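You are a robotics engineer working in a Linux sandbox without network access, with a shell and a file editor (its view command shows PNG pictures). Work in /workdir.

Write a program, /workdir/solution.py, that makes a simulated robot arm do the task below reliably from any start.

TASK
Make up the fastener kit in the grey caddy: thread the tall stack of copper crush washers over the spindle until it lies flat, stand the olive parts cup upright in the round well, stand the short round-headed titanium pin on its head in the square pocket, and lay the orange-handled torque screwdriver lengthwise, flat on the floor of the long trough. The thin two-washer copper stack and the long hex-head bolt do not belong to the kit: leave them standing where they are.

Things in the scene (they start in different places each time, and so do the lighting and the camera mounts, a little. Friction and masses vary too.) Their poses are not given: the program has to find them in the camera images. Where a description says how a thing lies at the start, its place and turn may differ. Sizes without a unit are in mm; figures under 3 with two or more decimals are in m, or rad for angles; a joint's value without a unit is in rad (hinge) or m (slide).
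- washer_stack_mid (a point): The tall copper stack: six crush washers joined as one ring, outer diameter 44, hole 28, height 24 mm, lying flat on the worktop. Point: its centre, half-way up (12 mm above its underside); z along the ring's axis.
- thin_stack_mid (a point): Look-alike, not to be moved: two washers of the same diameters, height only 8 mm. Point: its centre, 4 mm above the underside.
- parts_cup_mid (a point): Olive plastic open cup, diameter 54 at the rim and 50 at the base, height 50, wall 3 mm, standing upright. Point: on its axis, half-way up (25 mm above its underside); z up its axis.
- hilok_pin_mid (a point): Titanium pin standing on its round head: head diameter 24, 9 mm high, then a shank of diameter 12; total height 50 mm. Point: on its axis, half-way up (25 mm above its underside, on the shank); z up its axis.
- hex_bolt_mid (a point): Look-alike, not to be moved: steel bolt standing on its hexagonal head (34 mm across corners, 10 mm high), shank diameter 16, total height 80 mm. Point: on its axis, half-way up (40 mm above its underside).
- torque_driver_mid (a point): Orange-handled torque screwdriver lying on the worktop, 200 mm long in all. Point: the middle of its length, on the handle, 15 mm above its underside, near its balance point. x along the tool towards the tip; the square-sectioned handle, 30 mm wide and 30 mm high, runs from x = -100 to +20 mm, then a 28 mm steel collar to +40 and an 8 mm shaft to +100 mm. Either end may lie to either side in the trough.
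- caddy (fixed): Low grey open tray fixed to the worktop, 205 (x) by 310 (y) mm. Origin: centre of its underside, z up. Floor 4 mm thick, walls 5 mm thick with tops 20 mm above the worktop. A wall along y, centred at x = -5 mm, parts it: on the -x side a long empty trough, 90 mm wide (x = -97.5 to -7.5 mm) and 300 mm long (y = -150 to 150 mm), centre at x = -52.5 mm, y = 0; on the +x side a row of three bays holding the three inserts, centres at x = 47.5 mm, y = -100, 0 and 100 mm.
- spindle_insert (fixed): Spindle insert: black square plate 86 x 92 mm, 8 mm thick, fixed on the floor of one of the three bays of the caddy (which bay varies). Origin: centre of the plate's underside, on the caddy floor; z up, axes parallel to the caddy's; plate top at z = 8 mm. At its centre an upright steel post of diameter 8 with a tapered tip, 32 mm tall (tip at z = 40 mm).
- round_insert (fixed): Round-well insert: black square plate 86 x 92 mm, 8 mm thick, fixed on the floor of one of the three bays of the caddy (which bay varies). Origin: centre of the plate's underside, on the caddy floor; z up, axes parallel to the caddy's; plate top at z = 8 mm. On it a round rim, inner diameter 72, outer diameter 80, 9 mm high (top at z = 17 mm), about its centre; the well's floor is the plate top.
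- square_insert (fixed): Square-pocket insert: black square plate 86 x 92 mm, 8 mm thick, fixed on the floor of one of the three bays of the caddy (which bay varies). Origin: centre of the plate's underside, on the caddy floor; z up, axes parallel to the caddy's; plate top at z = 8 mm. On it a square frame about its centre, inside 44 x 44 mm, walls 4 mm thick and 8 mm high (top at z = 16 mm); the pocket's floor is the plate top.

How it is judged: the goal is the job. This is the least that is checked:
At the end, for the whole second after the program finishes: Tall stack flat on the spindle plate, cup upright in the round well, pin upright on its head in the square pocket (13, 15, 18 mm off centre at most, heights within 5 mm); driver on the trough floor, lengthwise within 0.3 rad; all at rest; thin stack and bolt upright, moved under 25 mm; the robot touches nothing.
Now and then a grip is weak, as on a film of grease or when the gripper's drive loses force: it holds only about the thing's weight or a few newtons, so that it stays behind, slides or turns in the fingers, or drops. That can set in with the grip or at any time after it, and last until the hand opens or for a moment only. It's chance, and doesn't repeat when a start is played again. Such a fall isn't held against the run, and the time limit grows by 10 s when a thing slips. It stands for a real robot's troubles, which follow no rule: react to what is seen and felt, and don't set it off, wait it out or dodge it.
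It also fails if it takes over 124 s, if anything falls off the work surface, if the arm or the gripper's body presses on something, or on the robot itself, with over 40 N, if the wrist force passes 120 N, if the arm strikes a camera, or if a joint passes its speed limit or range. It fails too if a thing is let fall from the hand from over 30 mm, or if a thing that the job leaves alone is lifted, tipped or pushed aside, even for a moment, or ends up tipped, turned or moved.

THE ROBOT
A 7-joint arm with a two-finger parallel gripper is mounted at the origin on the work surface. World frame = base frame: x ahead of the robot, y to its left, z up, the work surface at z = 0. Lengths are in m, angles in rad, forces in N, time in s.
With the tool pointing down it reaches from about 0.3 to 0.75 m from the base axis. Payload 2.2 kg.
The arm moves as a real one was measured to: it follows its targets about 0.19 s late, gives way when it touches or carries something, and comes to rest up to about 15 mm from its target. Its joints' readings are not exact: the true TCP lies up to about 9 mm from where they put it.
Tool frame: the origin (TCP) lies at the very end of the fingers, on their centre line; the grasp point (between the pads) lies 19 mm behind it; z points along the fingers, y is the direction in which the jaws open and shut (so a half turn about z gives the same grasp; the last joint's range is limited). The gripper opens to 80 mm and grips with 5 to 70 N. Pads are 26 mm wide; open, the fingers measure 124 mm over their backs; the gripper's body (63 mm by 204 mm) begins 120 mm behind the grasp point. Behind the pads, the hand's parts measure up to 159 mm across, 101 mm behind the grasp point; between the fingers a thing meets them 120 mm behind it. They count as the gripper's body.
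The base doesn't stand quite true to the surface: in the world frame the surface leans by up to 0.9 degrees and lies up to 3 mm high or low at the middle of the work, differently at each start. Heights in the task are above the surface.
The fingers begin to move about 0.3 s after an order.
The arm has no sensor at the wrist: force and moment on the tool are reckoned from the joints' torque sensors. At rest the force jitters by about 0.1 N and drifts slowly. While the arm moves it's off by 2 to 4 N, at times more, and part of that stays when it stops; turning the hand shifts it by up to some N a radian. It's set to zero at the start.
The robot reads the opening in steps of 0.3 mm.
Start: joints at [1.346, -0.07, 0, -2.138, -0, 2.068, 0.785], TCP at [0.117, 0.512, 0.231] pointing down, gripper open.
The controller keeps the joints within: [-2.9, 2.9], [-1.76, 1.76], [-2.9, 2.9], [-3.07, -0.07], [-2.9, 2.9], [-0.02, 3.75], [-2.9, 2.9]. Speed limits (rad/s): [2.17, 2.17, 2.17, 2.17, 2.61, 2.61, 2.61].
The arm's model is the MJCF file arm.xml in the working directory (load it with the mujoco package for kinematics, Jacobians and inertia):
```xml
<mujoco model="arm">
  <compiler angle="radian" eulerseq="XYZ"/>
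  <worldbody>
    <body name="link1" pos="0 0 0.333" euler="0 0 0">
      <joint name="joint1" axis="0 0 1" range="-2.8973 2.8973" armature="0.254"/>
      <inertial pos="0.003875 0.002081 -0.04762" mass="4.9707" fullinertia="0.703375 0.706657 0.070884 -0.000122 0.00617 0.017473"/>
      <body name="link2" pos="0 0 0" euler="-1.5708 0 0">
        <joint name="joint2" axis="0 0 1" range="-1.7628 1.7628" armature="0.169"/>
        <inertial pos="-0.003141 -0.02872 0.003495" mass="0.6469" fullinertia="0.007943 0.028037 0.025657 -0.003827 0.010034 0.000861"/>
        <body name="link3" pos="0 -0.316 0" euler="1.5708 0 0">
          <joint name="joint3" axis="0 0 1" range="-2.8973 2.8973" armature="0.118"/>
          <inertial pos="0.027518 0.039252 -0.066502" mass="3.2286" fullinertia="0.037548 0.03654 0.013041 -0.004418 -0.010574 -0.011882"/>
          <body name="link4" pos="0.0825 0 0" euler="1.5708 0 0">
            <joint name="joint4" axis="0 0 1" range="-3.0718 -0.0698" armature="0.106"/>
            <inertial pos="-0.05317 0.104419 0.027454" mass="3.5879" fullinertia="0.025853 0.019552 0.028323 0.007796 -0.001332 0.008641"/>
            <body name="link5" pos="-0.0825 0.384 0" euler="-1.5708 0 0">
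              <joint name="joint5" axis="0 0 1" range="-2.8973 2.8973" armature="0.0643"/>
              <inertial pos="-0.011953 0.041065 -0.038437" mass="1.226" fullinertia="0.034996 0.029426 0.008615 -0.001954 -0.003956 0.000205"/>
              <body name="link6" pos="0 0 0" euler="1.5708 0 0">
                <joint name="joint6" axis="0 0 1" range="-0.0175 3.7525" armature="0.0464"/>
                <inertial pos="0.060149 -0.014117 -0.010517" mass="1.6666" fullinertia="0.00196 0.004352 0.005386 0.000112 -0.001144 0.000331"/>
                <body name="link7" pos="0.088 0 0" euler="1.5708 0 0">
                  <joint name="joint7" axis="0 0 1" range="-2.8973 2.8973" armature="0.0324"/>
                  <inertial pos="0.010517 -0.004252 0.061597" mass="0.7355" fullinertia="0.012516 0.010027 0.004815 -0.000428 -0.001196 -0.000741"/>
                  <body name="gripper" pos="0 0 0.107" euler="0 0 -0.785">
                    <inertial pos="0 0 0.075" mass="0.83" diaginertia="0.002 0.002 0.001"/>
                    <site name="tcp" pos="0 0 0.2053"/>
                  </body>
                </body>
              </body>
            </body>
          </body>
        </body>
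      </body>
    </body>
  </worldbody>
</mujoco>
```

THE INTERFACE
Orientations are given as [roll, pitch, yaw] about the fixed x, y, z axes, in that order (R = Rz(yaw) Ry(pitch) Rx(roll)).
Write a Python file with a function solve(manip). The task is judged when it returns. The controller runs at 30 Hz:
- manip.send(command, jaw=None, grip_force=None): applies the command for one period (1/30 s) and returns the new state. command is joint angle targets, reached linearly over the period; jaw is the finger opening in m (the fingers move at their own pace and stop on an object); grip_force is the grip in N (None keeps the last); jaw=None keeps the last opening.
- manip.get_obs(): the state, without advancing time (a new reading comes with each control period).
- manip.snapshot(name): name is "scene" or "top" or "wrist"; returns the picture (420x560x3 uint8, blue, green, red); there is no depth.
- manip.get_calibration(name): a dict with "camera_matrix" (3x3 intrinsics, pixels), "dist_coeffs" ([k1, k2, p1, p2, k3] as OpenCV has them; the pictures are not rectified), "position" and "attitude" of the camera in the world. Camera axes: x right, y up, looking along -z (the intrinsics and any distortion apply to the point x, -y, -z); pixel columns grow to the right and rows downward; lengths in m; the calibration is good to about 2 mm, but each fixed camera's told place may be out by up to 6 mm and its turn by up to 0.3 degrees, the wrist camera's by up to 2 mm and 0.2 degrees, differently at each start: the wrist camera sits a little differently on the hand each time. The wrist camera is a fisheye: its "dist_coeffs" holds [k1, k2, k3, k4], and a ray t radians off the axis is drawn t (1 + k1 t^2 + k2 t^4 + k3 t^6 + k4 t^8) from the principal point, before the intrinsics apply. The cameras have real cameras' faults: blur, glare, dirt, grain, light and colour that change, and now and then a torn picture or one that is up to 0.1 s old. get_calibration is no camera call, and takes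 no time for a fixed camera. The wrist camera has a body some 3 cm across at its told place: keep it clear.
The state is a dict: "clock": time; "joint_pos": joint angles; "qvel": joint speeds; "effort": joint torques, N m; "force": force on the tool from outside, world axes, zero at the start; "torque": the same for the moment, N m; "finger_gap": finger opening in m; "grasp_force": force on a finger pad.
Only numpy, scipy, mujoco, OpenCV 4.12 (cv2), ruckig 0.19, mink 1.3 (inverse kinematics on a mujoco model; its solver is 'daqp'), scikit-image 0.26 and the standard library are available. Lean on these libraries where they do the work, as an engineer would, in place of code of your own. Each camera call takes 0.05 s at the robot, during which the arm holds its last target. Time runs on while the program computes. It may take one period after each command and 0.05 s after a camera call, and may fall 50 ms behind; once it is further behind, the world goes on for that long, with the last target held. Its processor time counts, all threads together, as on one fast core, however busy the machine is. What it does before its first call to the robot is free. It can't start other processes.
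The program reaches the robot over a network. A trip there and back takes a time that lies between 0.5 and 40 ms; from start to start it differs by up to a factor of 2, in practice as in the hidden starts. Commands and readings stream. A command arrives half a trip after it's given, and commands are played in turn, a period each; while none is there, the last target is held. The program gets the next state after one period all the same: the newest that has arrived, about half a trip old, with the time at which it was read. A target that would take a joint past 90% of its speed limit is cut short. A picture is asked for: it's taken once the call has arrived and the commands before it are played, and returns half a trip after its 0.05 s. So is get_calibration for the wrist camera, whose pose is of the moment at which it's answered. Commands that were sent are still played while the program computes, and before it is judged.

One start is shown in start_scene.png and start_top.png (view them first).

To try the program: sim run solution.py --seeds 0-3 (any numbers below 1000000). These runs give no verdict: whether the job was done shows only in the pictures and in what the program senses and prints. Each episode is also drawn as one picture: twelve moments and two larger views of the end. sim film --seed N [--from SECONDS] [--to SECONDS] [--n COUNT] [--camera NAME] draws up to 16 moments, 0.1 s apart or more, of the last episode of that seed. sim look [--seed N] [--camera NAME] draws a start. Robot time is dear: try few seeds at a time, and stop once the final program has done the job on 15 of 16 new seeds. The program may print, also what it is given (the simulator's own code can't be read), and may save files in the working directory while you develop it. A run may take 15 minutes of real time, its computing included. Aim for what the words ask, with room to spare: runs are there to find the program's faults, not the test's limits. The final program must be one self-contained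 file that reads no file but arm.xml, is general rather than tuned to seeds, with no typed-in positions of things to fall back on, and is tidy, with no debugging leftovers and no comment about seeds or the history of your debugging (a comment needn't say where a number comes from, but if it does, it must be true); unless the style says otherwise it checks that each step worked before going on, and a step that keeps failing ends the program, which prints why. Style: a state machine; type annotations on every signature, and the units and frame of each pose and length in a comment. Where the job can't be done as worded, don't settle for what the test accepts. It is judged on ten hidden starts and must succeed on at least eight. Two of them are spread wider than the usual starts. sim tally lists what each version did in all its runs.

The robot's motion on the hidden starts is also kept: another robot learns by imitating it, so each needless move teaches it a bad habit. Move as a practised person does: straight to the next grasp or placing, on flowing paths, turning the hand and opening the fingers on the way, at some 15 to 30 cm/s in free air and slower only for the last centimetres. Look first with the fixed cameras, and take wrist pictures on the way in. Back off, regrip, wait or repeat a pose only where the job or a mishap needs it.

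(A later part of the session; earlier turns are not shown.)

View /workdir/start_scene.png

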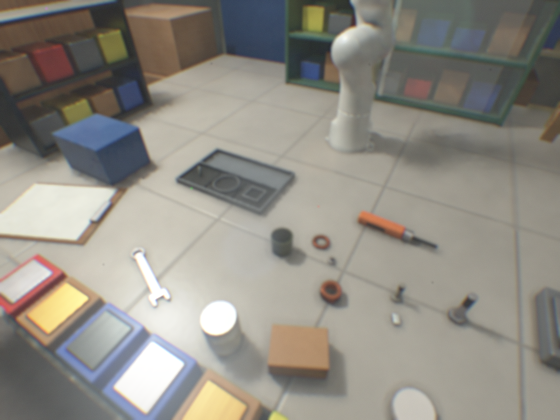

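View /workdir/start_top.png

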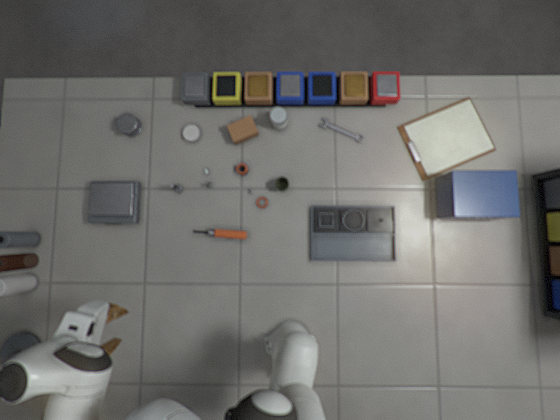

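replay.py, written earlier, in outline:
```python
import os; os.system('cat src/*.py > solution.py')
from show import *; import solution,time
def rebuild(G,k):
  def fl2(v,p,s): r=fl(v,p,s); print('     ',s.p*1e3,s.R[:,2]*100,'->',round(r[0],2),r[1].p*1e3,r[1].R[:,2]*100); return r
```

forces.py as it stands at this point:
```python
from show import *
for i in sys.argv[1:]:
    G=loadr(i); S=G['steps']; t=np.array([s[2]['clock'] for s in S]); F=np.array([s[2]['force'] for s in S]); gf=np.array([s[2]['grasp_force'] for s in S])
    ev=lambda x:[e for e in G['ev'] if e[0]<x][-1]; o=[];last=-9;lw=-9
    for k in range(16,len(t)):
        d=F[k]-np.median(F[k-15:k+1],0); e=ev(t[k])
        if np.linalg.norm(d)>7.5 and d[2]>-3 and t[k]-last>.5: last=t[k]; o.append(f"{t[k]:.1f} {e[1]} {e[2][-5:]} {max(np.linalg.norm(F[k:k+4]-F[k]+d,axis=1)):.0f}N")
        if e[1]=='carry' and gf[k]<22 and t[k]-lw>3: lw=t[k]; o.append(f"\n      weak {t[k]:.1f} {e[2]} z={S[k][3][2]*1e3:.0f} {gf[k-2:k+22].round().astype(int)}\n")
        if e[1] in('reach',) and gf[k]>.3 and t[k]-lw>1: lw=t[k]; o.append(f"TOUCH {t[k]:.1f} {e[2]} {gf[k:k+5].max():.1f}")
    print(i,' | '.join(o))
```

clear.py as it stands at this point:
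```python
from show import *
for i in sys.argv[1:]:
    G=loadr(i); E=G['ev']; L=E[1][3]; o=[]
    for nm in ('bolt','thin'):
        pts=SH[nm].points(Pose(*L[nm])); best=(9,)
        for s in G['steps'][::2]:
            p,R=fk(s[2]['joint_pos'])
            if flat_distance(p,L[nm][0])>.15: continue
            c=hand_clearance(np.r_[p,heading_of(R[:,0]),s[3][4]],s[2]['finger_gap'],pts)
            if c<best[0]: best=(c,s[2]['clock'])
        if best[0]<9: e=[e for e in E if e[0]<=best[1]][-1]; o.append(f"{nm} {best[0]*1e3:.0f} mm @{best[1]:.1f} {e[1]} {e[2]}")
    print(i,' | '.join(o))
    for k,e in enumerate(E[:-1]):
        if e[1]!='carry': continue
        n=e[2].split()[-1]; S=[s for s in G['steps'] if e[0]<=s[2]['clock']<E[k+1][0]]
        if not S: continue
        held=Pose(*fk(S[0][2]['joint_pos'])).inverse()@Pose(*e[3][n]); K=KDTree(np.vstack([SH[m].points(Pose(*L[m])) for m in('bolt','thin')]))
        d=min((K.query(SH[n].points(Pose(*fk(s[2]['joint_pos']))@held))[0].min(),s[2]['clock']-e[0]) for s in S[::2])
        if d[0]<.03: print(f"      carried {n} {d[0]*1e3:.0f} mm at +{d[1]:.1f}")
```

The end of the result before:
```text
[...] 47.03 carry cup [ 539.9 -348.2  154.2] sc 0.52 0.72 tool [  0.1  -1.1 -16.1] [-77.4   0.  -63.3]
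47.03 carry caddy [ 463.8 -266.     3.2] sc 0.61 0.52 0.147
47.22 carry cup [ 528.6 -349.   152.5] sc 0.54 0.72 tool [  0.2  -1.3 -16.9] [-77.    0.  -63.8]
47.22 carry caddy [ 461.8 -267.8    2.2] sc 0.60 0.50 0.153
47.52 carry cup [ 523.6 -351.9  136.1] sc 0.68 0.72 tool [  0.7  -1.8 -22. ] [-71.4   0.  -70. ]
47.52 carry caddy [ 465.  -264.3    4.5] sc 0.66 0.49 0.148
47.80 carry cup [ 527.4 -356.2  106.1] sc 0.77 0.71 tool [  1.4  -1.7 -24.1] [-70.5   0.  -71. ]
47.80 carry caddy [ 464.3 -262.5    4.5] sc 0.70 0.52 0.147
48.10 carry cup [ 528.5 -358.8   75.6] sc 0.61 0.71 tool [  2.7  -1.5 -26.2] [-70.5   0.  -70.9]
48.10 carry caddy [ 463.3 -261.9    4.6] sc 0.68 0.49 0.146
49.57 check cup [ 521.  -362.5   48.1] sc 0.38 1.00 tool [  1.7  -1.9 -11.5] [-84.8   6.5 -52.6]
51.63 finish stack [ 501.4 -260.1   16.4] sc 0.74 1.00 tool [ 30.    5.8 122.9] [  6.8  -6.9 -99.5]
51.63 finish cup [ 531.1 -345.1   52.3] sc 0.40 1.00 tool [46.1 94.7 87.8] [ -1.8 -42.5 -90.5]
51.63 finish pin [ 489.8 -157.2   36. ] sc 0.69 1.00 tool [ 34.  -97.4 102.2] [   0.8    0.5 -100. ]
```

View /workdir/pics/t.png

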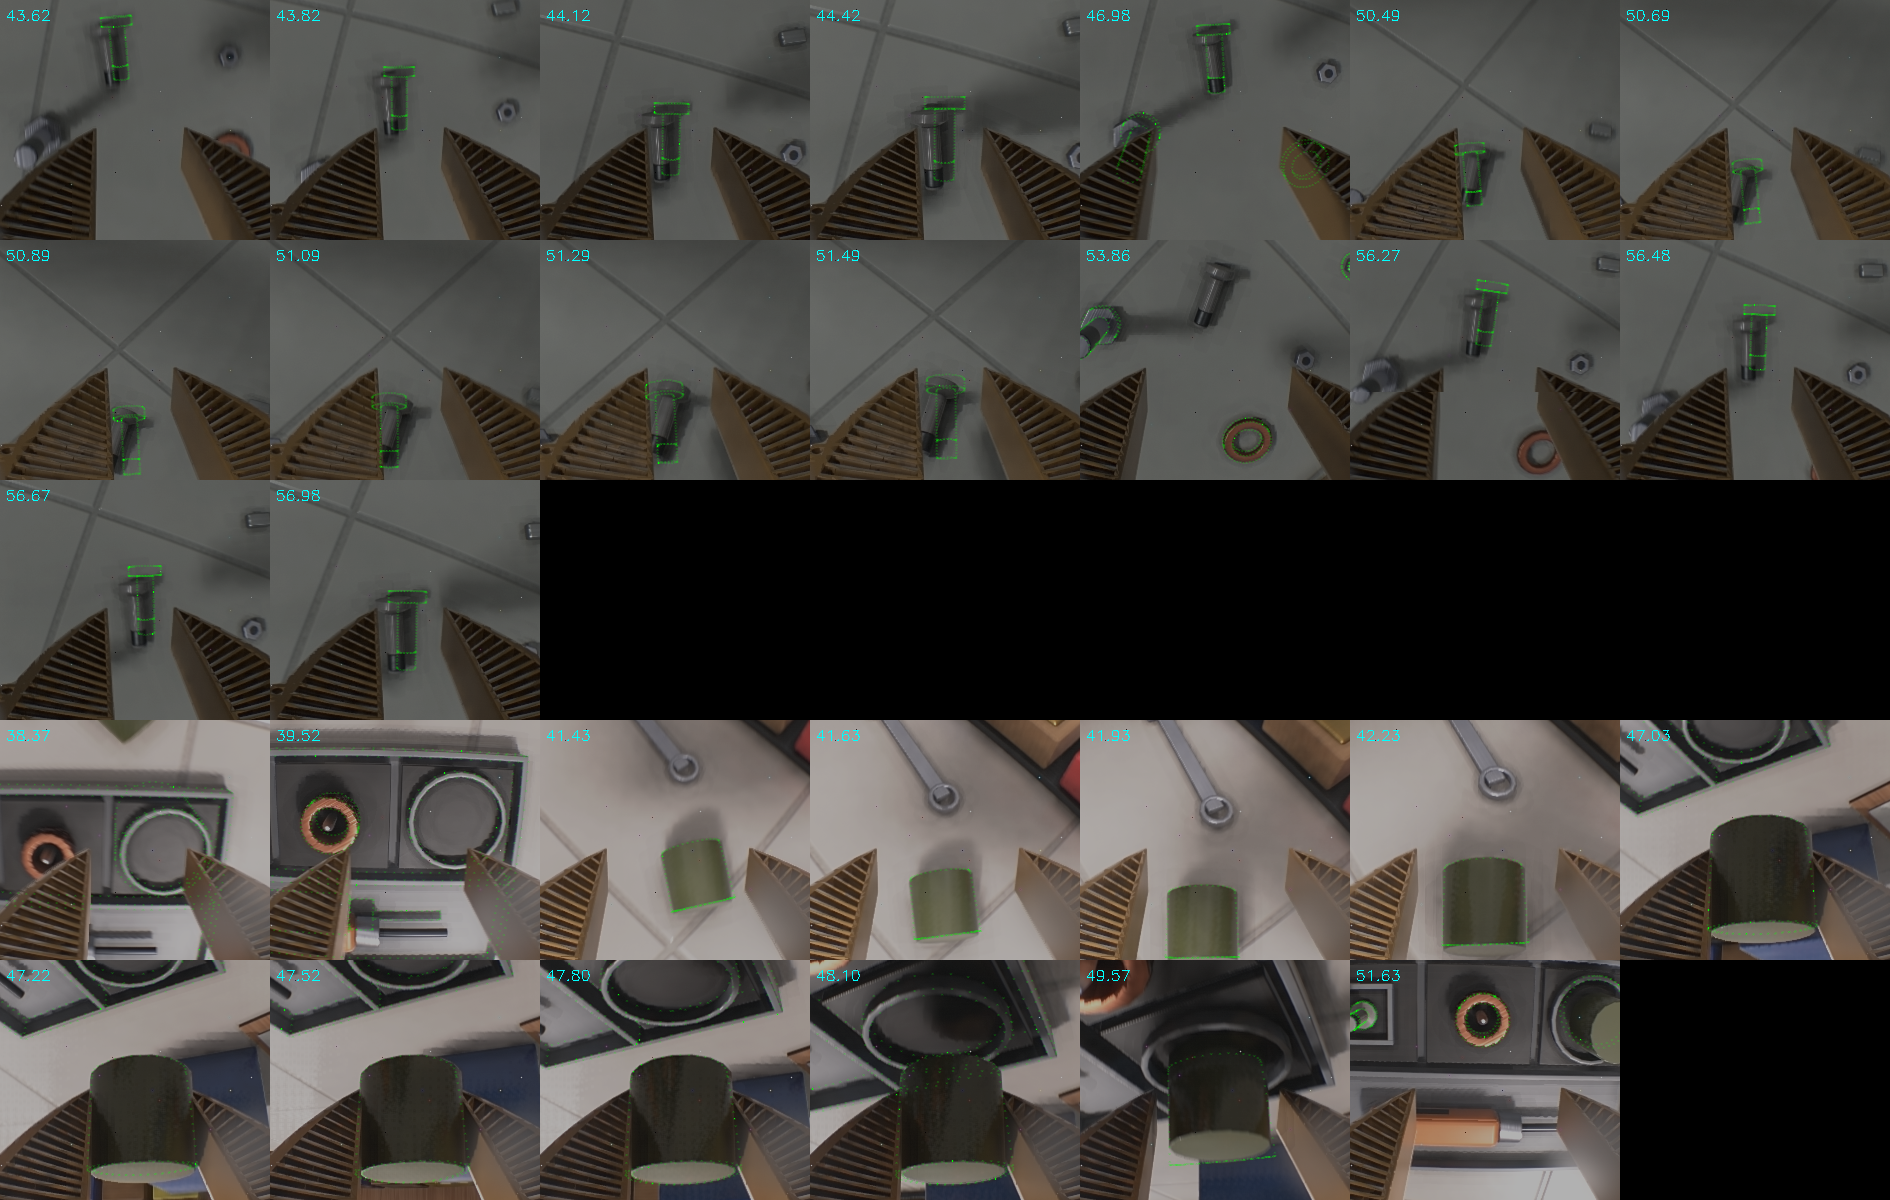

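```bash
cd /workdir && export OPENBLAS_NUM_THREADS=1; cat > t18.py <<'E'
from replay import *
for i in sys.argv[1:]:
  G=loadr(i)
  for k,p in enumerate(G['pics']):
    F=[f for f in G['fits'] if f[0]==k and f[1]=='cup']
    if not F: continue
    f=max(F,key=lambda f:f[4][0]*min(1,f[4][1]/.75)); P=Pose(f[2],f[3])
    if f[7] in('reach','carry') and P.R[2,2]>.7 and not(i=='j8' and p[2]['clock']>40) or f[4][0]<.2: continue
    v,hand,L,part,st,im,t=rebuild(G,k); o=[]
    for Q in (P,Pose(P.p,P.R@turn([np.pi,0,0]))):
        q=v.refine(CUP,v.sweep(CUP,v.find(CUP,Q,.012)[1]),MAY_LEAN/2); o.append(v.score(CUP,q)[0])
    print(i,round(t,1),st,'lying' if abs(P.R[2,2])<.7 else 'up',*[f'{x:.2f}' for x in o],f'{o[0]-o[1]:+.2f}')
E
python t18.py j8 j7 j21 h9 h10 h11 h12 h13 h14 h15 h16 i3 i17 2 4 5; python show.py j7 20 66 | head -1;  python show.py j21 5 60 | head -1; python forces.py j7 j21 j8; python clear.py j7 j8 j21
```

```text
j8 39.5 search lying 0.85 0.95 -0.09
j8 41.4 reach lying 0.75 0.73 +0.02
j8 41.6 reach lying 0.75 0.73 +0.02
j8 41.9 reach lying 0.76 0.80 -0.03
j8 42.2 reach lying 0.73 0.76 -0.02
j8 47.0 carry up 0.69 0.69 +0.01
j8 47.2 carry up 0.73 0.69 +0.04
j8 47.5 carry up 0.73 0.69 +0.04
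j8 47.8 carry up 0.80 0.74 +0.05
j8 48.1 carry up 0.72 0.57 +0.15
j8 49.6 check up 0.46 0.51 -0.06
j8 51.6 finish up 0.40 0.30 +0.10
j7 23.7 search lying 0.70 0.53 +0.17
j7 40.8 reach lying 0.55 0.35 +0.20
j7 41.0 reach lying 0.75 0.56 +0.18
j7 41.2 reach lying 0.77 0.53 +0.24
j7 41.5 reach lying 0.73 0.49 +0.24
j7 41.8 reach lying 0.61 0.39 +0.22
j7 49.0 check up 0.41 0.25 +0.16
j7 49.2 check up 0.43 0.32 +0.11
j7 49.4 check up 0.62 0.46 +0.16
j7 52.0 search lying 0.78 0.46 +0.32
j7 54.3 reach lying 0.73 0.41 +0.32
j7 54.5 reach lying 0.72 0.53 +0.19
j7 54.8 reach lying 0.71 0.46 +0.25
j7 55.1 reach lying 0.59 0.47 +0.12
j7 62.6 check up 0.55 0.51 +0.03
j7 64.7 finish up 0.62 0.60 +0.02
j21 8.5 search lying 0.61 0.58 +0.02
j21 35.7 reach lying 0.52 0.44 +0.07
j21 35.9 reach lying 0.62 0.61 +0.02
j21 36.2 reach lying 0.63 0.53 +0.10
j21 36.5 reach lying 0.66 0.48 +0.18
j21 43.5 check up 0.64 0.50 +0.14
j21 59.6 finish up 0.75 0.51 +0.23
j21 60.8 search up 0.73 0.58 +0.15
j21 67.9 finish up 0.77 0.49 +0.28
j21 69.0 search up 0.65 0.58 +0.07
j21 77.8 finish up 0.78 0.47 +0.31
j21 79.0 search up 0.65 0.62 +0.03
j21 80.5 finish up 0.77 0.48 +0.29
j21 81.7 search up 0.65 0.66 -0.00
j21 83.3 finish up 0.77 0.49 +0.28
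h9 14.3 check up 0.65 0.50 +0.15
h10 9.9 check up 0.66 0.53 +0.13
h11 9.6 check up 0.61 0.46 +0.15
h12 9.8 check up 0.61 0.46 +0.15
h13 8.3 snag up 0.75 0.60 +0.15
h13 9.1 check up 0.75 0.52 +0.23
h14 17.3 check up 0.59 0.36 +0.23
h15 9.4 check up 0.67 0.55 +0.12
h16 11.5 snag up 0.55 0.36 +0.18
h16 12.3 check up 0.54 0.42 +0.12
i3 9.3 check up 0.75 0.55 +0.21
i17 10.2 check up 0.67 0.50 +0.17
2 10.3 check up 0.74 0.52 +0.23
4 9.8 check up 0.64 0.48 +0.16
5 9.0 check up 0.66 0.48 +0.17
22.4:search 24.1:choose 24.3:reach 27.2:grip 27.8:carry 32.0:release 32.4:check 32.8:choose 33.0:reach 34.5:grip 35.1:carry 38.1:release 38.5:check 39.0:choose 39.1:reach 41.9:grip 42.5:carry 48.2:release 48.5:check 49.5:search 52.2:choose 52.3:reach 55.2:grip 55.9:carry 61.8:release 62.2:check 62.6:choose 62.6:finish
5.2:carry 7.0:search 8.8:choose 9.0:reach 10.9:grip 11.5:carry 15.9:release 16.2:check 16.7:choose 16.8:reach 19.5:grip 20.1:carry 22.3:set_down 22.8:search 24.3:choose 24.4:reach 27.4:grip 28.0:carry 32.2:release 32.6:check 33.0:choose 33.4:reach 36.6:grip 37.2:carry 42.7:release 43.1:check 43.5:choose 43.6:reach 47.9:grip 48.5:carry 48.7:set_down 49.2:reach 49.5:grip 50.2:carry 55.9:release 56.2:check 56.7:choose 56.7:finish 59.8:search
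j7 
      weak 14.0 washer stack z=130 [30 30 18  2  0  0  0  0  0  0  0  0  0  0  0  0  0  0  0  0  0  0  0  0]
 | 
      weak 21.9 cup z=129 [30 30 15  1  0  0  0  0  0  0  0  0  0  0  0  0  0  0  0  0  0  0  0  0]
 | 32.0 carry pin 10N | 35.8 carry stack 9N | TOUCH 41.9 cup 8.4 | 41.9 reach cup 14N | 55.7 grip cup 11N | 62.3 check cup 12N
j21 
      weak 6.5 cup z=140 [30 30 16  1  0  0  0  0  0  0  0  0  0  0  0  0  0  0  0  0  0  0  0  0]
 | 15.9 carry pin 12N | 
      weak 22.3 washer stack z=130 [30 30 13  1  0  0  0  0  0  0  0  0  0  0  0  0  0  0  0  0  0  0  0  0]
 | 32.2 carry river 13N | 
      weak 48.7 washer stack z=17 [30 31  9  5  4  4  4  4  4  4  4  4  4  3  0  0  0  0  0  0  0  0  0  0]

j8 
      weak 7.3 washer stack z=130 [30 30 18  2  0  0  0  0  0  0  0  0  0  0  0  0  0  0  0  0  0  0  0  0]
 | 17.4 carry river 12N | 24.4 carry stack 10N | 
      weak 37.9 cup z=139 [30 30 16  1  0  0  0  0  0  0  0  0  0  0  0  0  0  0  0  0  0  0  0  0]
 | 49.2 check cup 15N
j7 bolt 34 mm @18.4 reach cup | thin 86 mm @27.5 grip pin
j8 bolt 51 mm @5.8 carry washer stack | thin 25 mm @5.2 grip washer stack
      carried driver 5 mm at +0.0
j21 bolt 6 mm @36.6 grip cup | thin 25 mm @11.4 grip pin
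      carried cup 19 mm at +0.0
      carried pin 29 mm at +0.0
```

```bash
cd /workdir && export OPENBLAS_NUM_THREADS=1; cat > t19.py <<'E'
from replay import *
G=loadr('j6'); e=G['ev'][-1]; print(e[:3]); L=Layout(Pose(*e[3]['caddy']),e[3]['votes'],{SH[n]:Pose(*e[3][n]) for n in SH},[],[],np.zeros((0,3)))
s=G['steps'][-1]; a=Arm.__new__(Arm); a.kinematics=Kinematics(); a.stance=s[3]; a.joints=np.array(s[2]['joint_pos']); p=KIT[2]; pose=L.poses[PIN]; seat=seat_of(p,L)
print(pose.p*1e3,pose.R[:,2]*100,seat.p*1e3,a.stance)
for yaw in possible_yaws(pose):
  for lean in (1.0,.8,.55,.3):
    pitch=lean*np.sign(np.cos(yaw-heading_of(pose.R[:,2]))); st=grasp_stance(p,pose,Grasp(yaw,pitch,0)); held=hand_pose(st).inverse()@pose
    print(round(yaw,2),pitch,a.can_follow([st]),round(place_stance(p,seat,held,0)[4],2),''.join('.#'[a.can_follow([st,place_stance(p,seat,held,y)])] for y in possible_yaws(seat)))
E
python t19.py; cat > moved.py <<'E'
import cv2,numpy as np,sys,subprocess
R=[]
for s in sys.argv[1:]:
    im=cv2.imread(subprocess.check_output(f'sim film --seed {s} --from 0 --to 200 --n 2 --camera top',shell=True,text=True).split()[1]); a,b=[cv2.resize(im[130:260,o+170:o+330],None,fx=3.5,fy=3.5,interpolation=cv2.INTER_CUBIC) for o in (0,600)]
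    R.append(np.hstack([a,b,np.clip(128+2*(a.astype(int)-b),0,255).astype(np.uint8)]))
cv2.imwrite('pics/t.png',np.vstack(R))
E
python moved.py 7 8 21
```

View /workdir/pics/t.png

```text
(39.575, 'choose', 'pin')
[714.  320.7  15.5] [  4.   99.4 -10.4] [683.4 -62.   40.2] [0.6 0.3 0.1 0.5 0. ]
1.53 1.0 False -0.67 ...................................
1.53 0.8 False -0.87 ...................................
1.53 0.55 False -1.12 ...................................
1.53 0.3 False -1.37 ...................................
```

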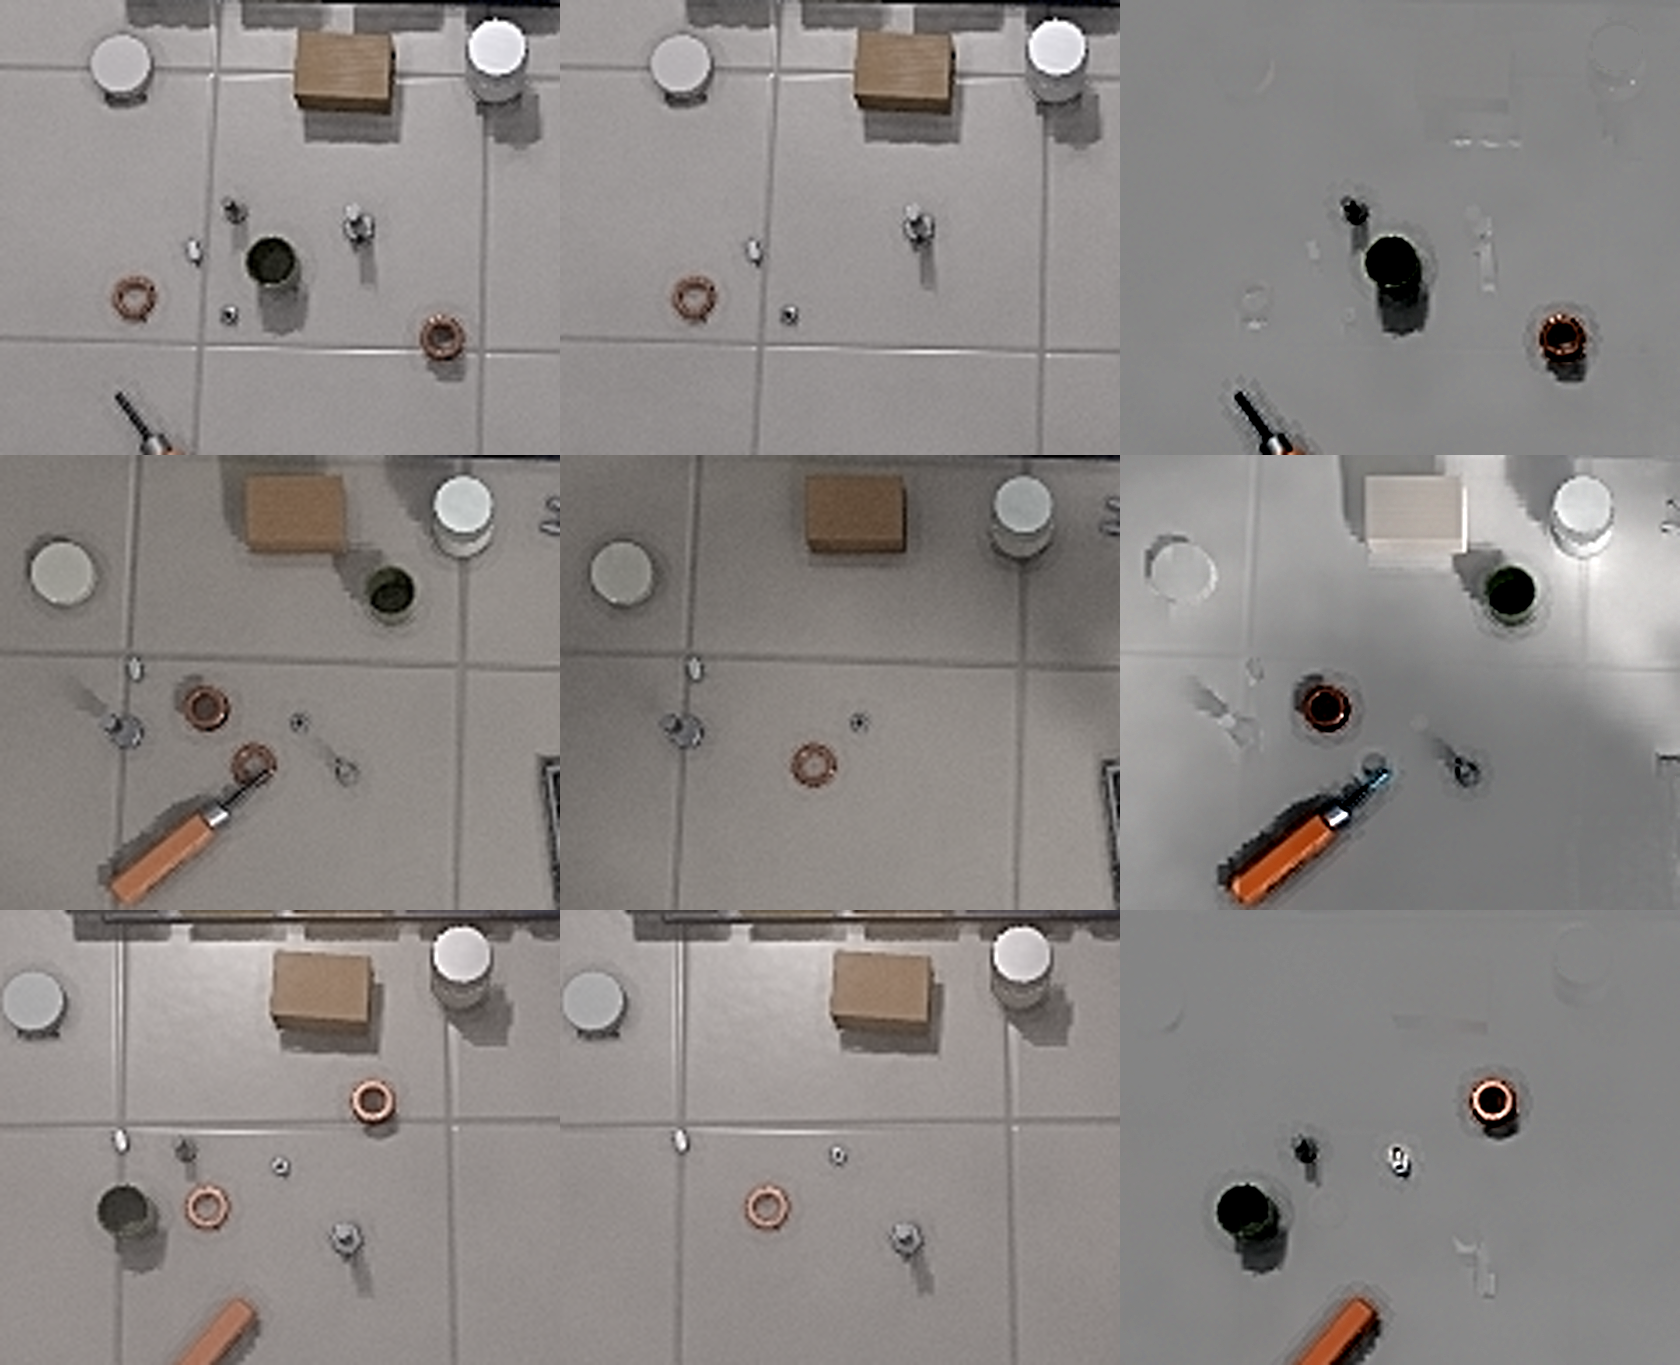

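```bash
cd /workdir && export OPENBLAS_NUM_THREADS=1; V=1 python replay.py j6 | cut -c1-200;  python replay.py j6 j9 j20 f6 f7 f9 g6 g9 | cut -c1-220
```

View /workdir/pics/t.png

```text
      [387.5 152.1  15. ] [  9.7 -99.5   0. ] -> 0.62 [386.  152.3  13. ] [  7.2 -99.3  -9.2]
      [381.1 208.9  15. ] [-11.9  99.3   0. ] -> 0.45 [380.8 216.5  17.7] [-10.5  99.4  -2.4]
      [391. 152.  15.] [ -3.2 -99.9   0. ] -> 0.35 [384.5 151.8  11.6] [ -1.3 -99.6  -8.5]
      [385.6 230.8  15. ] [  1.1 100.    0. ] -> 0.37 [385.4 231.2  18.7] [-0.  99.9  4.5]
      [398.3 153.8  15. ] [ 22.6 -97.4   0. ] -> 0.32 [391.9 151.7  10. ] [ 19.  -98.2   1.1]
       0.35 [380.8 216.5  17.7] [-1.   9.9 -0.2] 0.20 [385.4 231.2  18.7] [-0.  10.   0.5] 0.16 [384.5 151.8  11.6] [ -0.1 -10.   -0.8]
j6 6.9 driver 0.55 [386.  152.3  13. ] [  7.2 -99.3  -9.2] 0.68
      [574.  322.9  15.3] [ -2.9  99.  -14. ] -> 0.32 [583.4 323.5  28.9] [ 1.1 99.6 -9. ]
      [578.3 324.3  15.3] [-22.5  96.4 -14. ] -> 0.17 [567.3 320.9  11.9] [ -7.3  99.  -12.2]
      [566.9 324.3  15.3] [ 16.8  97.6 -14. ] -> 0.23 [559.5 322.6  16.6] [ 2.2 99.6 -8.4]
      [562.6 325.7  15.3] [ 35.9  92.3 -14. ] -> 0.18 [556.1 314.4  15.6] [  6.8  99.  -12.7]
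      [714.2 321.4  15.3] [ -2.9  99.  -14. ] -> 0.48 [714.  320.7  15.5] [  4.   99.4 -10.4]
      [715.7 321.4  15.3] [ 16.8  97.6 -14. ] -> 0.47 [714.1 320.7  15.2] [  4.3  99.4 -10.1]
      [722.8 308.6  15.3] [ 98.7  -8.2 -14. ] -> 0.48 [726.2 308.8  17.1] [95.4 -0.7 29.9]
      [694.2 281.4  15.3] [ 28.1 -95.  -14. ] -> 0.18 [696.2 283.2  15.8] [ 27.8 -95.1 -13.6]
      [715.7 308.6  15.3] [ 99.   0. -14.] -> 0.48 [726.4 308.8  16.6] [95.4 -0.2 29.9]
      [709.9 278.5  15.3] [-30.4 -94.2 -14. ] -> 0.35 [711.5 278.2  21.9] [ -2.9 -99.4  10.2]
      [719.9 322.9  15.3] [-22.5  96.4 -14. ] -> 0.34 [707.4 321.   15.3] [ 2.1 99.7 -7.8]
      [525.4 305.7  15.3] [-88.8 -43.8 -14. ] -> 0.15 [524.7 305.9  14.9] [-87.5 -46.1 -14.6]
       0.60 [714.1 320.7  15.2] [ 0.4  9.9 -1. ] 0.29 [696.2 283.2  15.8] [ 2.8 -9.5 -1.4] 0.27 [524.7 305.9  14.9] [-8.8 -4.6 -1.5]
j6 38.1 pin 0.6 [714.  320.7  15.5] [  4.   99.4 -10.4] 2.41
       0.35 [380.8 216.5  17.7] [-1.   9.9 -0.2] 0.20 [385.4 231.2  18.7] [-0.  10.   0.5] 0.16 [384.5 151.8  11.6] [ -0.1 -10.   -0.8]
j6 6.9 driver 0.55 [386.  152.3  13. ] [  7.2 -99.3  -9.2] 0.65
       0.60 [714.1 320.7  15.2] [ 0.4  9.9 -1. ] 0.29 [696.2 283.2  15.8] [ 2.8 -9.5 -1.4] 0.27 [524.7 305.9  14.9] [-8.8 -4.6 -1.5]
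j6 38.1 pin 0.6 [714.  320.7  15.5] [  4.   99.4 -10.4] 2.41
       0.46 [568.8  82.9  24.3] [-6.   8.  -0.2] 0.45 [568.7  82.9  23.4] [-6.1  7.9 -0.2] 0.42 [584.5  57.8  18.8] [ 0.8 -0.3 10. ]
j9 23.7 pin 0.53 [568.2  83.2  22.2] [-59.3  80.4   3. ] 2.24
       0.64 [415.5 118.1  25. ] [-8.   6.  -0.9] 0.53 [478.5  69.4  33.7] [ 8.  -6.   0.9] 0.32 [456.1  86.9  29. ] [ 8.1 -5.8  0.4]
j9 31.0 driver 0.78 [415.6 117.6  29. ] [-79.2  60.6  -7.7] 0.49
       0.57 [564.7  85.7  19.3] [-5.9  7.9 -1.5] 0.43 [537.   89.6  20.3] [7.9 6.2 0.3] 0.43 [568.5 113.6  17.5] [-7.8 -6.2 -0.9]
j9 44.0 pin 0.62 [567.3  84.7   4.5] [-59.6  76.1 -25.4] 0.5
       0.65 [339.6  -5.4  16.8] [-7.  -7.1 -0.4] 0.47 [391.6  53.2  13.4] [ 6.5  7.6 -0.2] 0.46 [353.8   9.4  17.5] [-6.8 -7.1  1.9]
j20 25.6 driver 0.81 [393.8  51.1  12.6] [69.6 71.8 -3.3] 0.43
       0.46 [536.5 190.    7.6] [ 4.3 -8.9 -1.7] 0.45 [536.6 189.8   9. ] [ 4.3 -8.8 -1.8] 0.05 [482.3 232.7  17.9] [ 1.8  9.7 -1.4]
j20 40.8 pin 0.46 [537.1 187.4  19.9] [ 26.9 -94.7 -17.4] 1.88
       0.40 [543.8 193.5  13.1] [ 6.5 -7.6  0.6] 0.35 [631.9 212.   38.5] [-4.3  1.2  9. ] 0.34 [543.8 196.8  27.8] [ 3.1 -9.5  0.4]
j20 47.0 pin 0.4 [540.7 194.3  23.2] [ 68.4 -72.4  -8.7] 2.23
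       0.43 [538.9 193.6  23.5] [ 3.1 -9.5 -0.1] 0.40 [542.2 191.1  11.9] [ 7.  -7.1  0.2] 0.39 [604.5 286.2  40.3] [-3.5 -2.8  9. ]
j20 53.9 pin 0.44 [627.5 206.5  37.5] [-43.3  -8.7  89.7] 2.43
       0.43 [549.8 195.6  15.6] [ 6.2 -7.9  0.5] 0.42 [551.8 199.7  28.2] [ 4.5 -8.9  0.6] 0.39 [548.9 196.8  20.6] [ 6.5 -7.6 -0.5]
j20 59.8 pin 0.47 [546.3 197.2  27.6] [ 29.4 -95.3   7.7] 2.25
       0.41 [627.6 209.   39.5] [-4.3  0.5  9. ] 0.40 [549.6 195.2  15.3] [ 6.1 -7.9  0.1] 0.36 [548.6 196.5  21.6] [ 6.9 -7.1 -1.5]
j20 67.2 pin 0.45 [546.1 196.8  28.9] [ 34.7 -93.8   1.5] 2.34
       0.36 [603.8 233.8  13.4] [-1.   9.9 -1.1] 0.26 [600.5 273.4  20.1] [ 0.8 -9.9 -1.5] 0.23 [634.9 111.1  19.2] [-4.7 -8.1 -3.5]
f6 17.2 pin 0.46 [694.9 317.1  19.2] [ 0.5 98.3 18.4] 3.04
       0.63 [ 562.  -122.3   17.2] [ 4.   9.  -1.6] 0.47 [ 588.2 -112.4   20.5] [-8.8  4.6  1.6] 0.47 [ 556.8 -132.9   12.5] [-3.7 -9.3  0.6]
f7 17.9 pin 0.63 [ 561.9 -122.3   15.8] [ 40.8  90.2 -14.3] 0.52
       0.69 [368.1 -41.7  16.5] [-5.9 -8.1 -0.3] 0.69 [367.2 -41.1  16.8] [-6. -8. -0.] 0.48 [411.8  23.5  17.6] [5.5 8.3 0.3]
f7 26.8 driver 0.85 [414.3  21.8  15. ] [60.  80.   1.5] 0.43
       0.27 [ 583.4 -248.8   46.7] [-0.2 -0.8 10. ] 0.25 [ 591.8 -276.4   29.8] [-9.3  3.6 -0.1] 0.17 [ 584.7 -246.7   56.1] [  0.2  -0.2 -10. ]
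f9 9.1 cup 0.3 [ 594.9 -268.8   36.1] [-93.6  35.2  -0.5] 0.69
       0.37 [ 582.8 -267.4   45.1] [  0.3   0.1 -10. ] 0.27 [ 578.8 -274.4   35.1] [-9.1  4.2  0.1] 0.26 [ 578.9 -274.7   34.7] [-9.2  4.   0.2]
f9 12.1 cup 0.69 [ 583.3 -265.5   36.6] [ -9.2 -23.   96.9] 0.31
       0.39 [ 578.5 -266.3   49. ] [-1.1  0.8 -9.9] 0.32 [ 572.3 -270.9   30.1] [ 1.8  9.8 -0.5] 0.32 [ 573.9 -267.1   37.6] [ 2.7 -9.5 -1.5]
f9 18.9 cup 0.53 [ 573.1 -271.3   25.8] [13.6  5.9 98.9] 0.26
       0.38 [602.3 231.2  13.5] [-1.8  9.8  0.4] 0.36 [589.6 267.2  21.7] [ 4.4 -8.8 -1.8] 0.35 [591.3 268.2  20.8] [ 3.5 -9.2 -1.7]
g6 17.9 pin 0.39 [606.6 232.4  13.9] [-44.6  86.  -25. ] 2.4
       0.59 [ 575.7 -271.1   56.3] [ 7.1 -7.  -0.3] 0.29 [ 553.5 -254.2   45.5] [ 6.9 -7.2  1. ] 0.22 [ 566.  -263.3   50.3] [ 6.4  7.  -3. ]
g9 9.4 cup 0.71 [ 577.2 -275.1   53.2] [-74.3  66.  -11.3] 0.35
       0.28 [627.4 366.4  16.6] [-9.7 -0.1 -2.5] 0.16 [601.4 315.   19.1] [-4.1  8.9 -2. ] 0.05 [627.  327.7  18.1] [-9.7 -0.  -2.5]
g9 15.6 pin 0.53 [597.1 340.9  26.4] [ -2.    1.6 100. ] 0.43
       0.25 [631. 278.  17.] [ 7.2 -6.8 -1.3] 0.20 [628.4 345.5  15.9] [-9.8 -0.  -1.8] 0.20 [628.  345.7  18. ] [-9.8  0.  -1.8]
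g9 39.6 pin 0.46 [591.4 342.3  26.1] [ -2.4   0.3 100. ] 2.05
       0.28 [595.7 315.1  17.5] [ 2.   9.7 -1.5] 0.17 [629.6 345.3  16.6] [-9.9  0.1 -1.1] 0.08 [574.8 324.7  19.2] [ 6.7  7.3 -1.5]
g9 46.1 pin 0.48 [592.4 342.9  32.1] [-3.7  3.9 99.9] 2.24
       0.26 [630.7 277.6  16.9] [ 7.  -7.1 -1.2] 0.15 [633.  205.4  32.5] [-0.5  0.6 10. ] 0.10 [627.7 274.9  14.8] [ 5.9 -7.9 -1.5]
g9 51.4 pin 0.46 [616.9 350.3  26.1] [ -0.2   1.6 100. ] 2.37
```

```text
read_image /workdir/pics/t.png failed: ret.returncode=1, ret.stderr=b'convert: the picture is 1904x4284 pixels; each side may be at most 4096\n'
```

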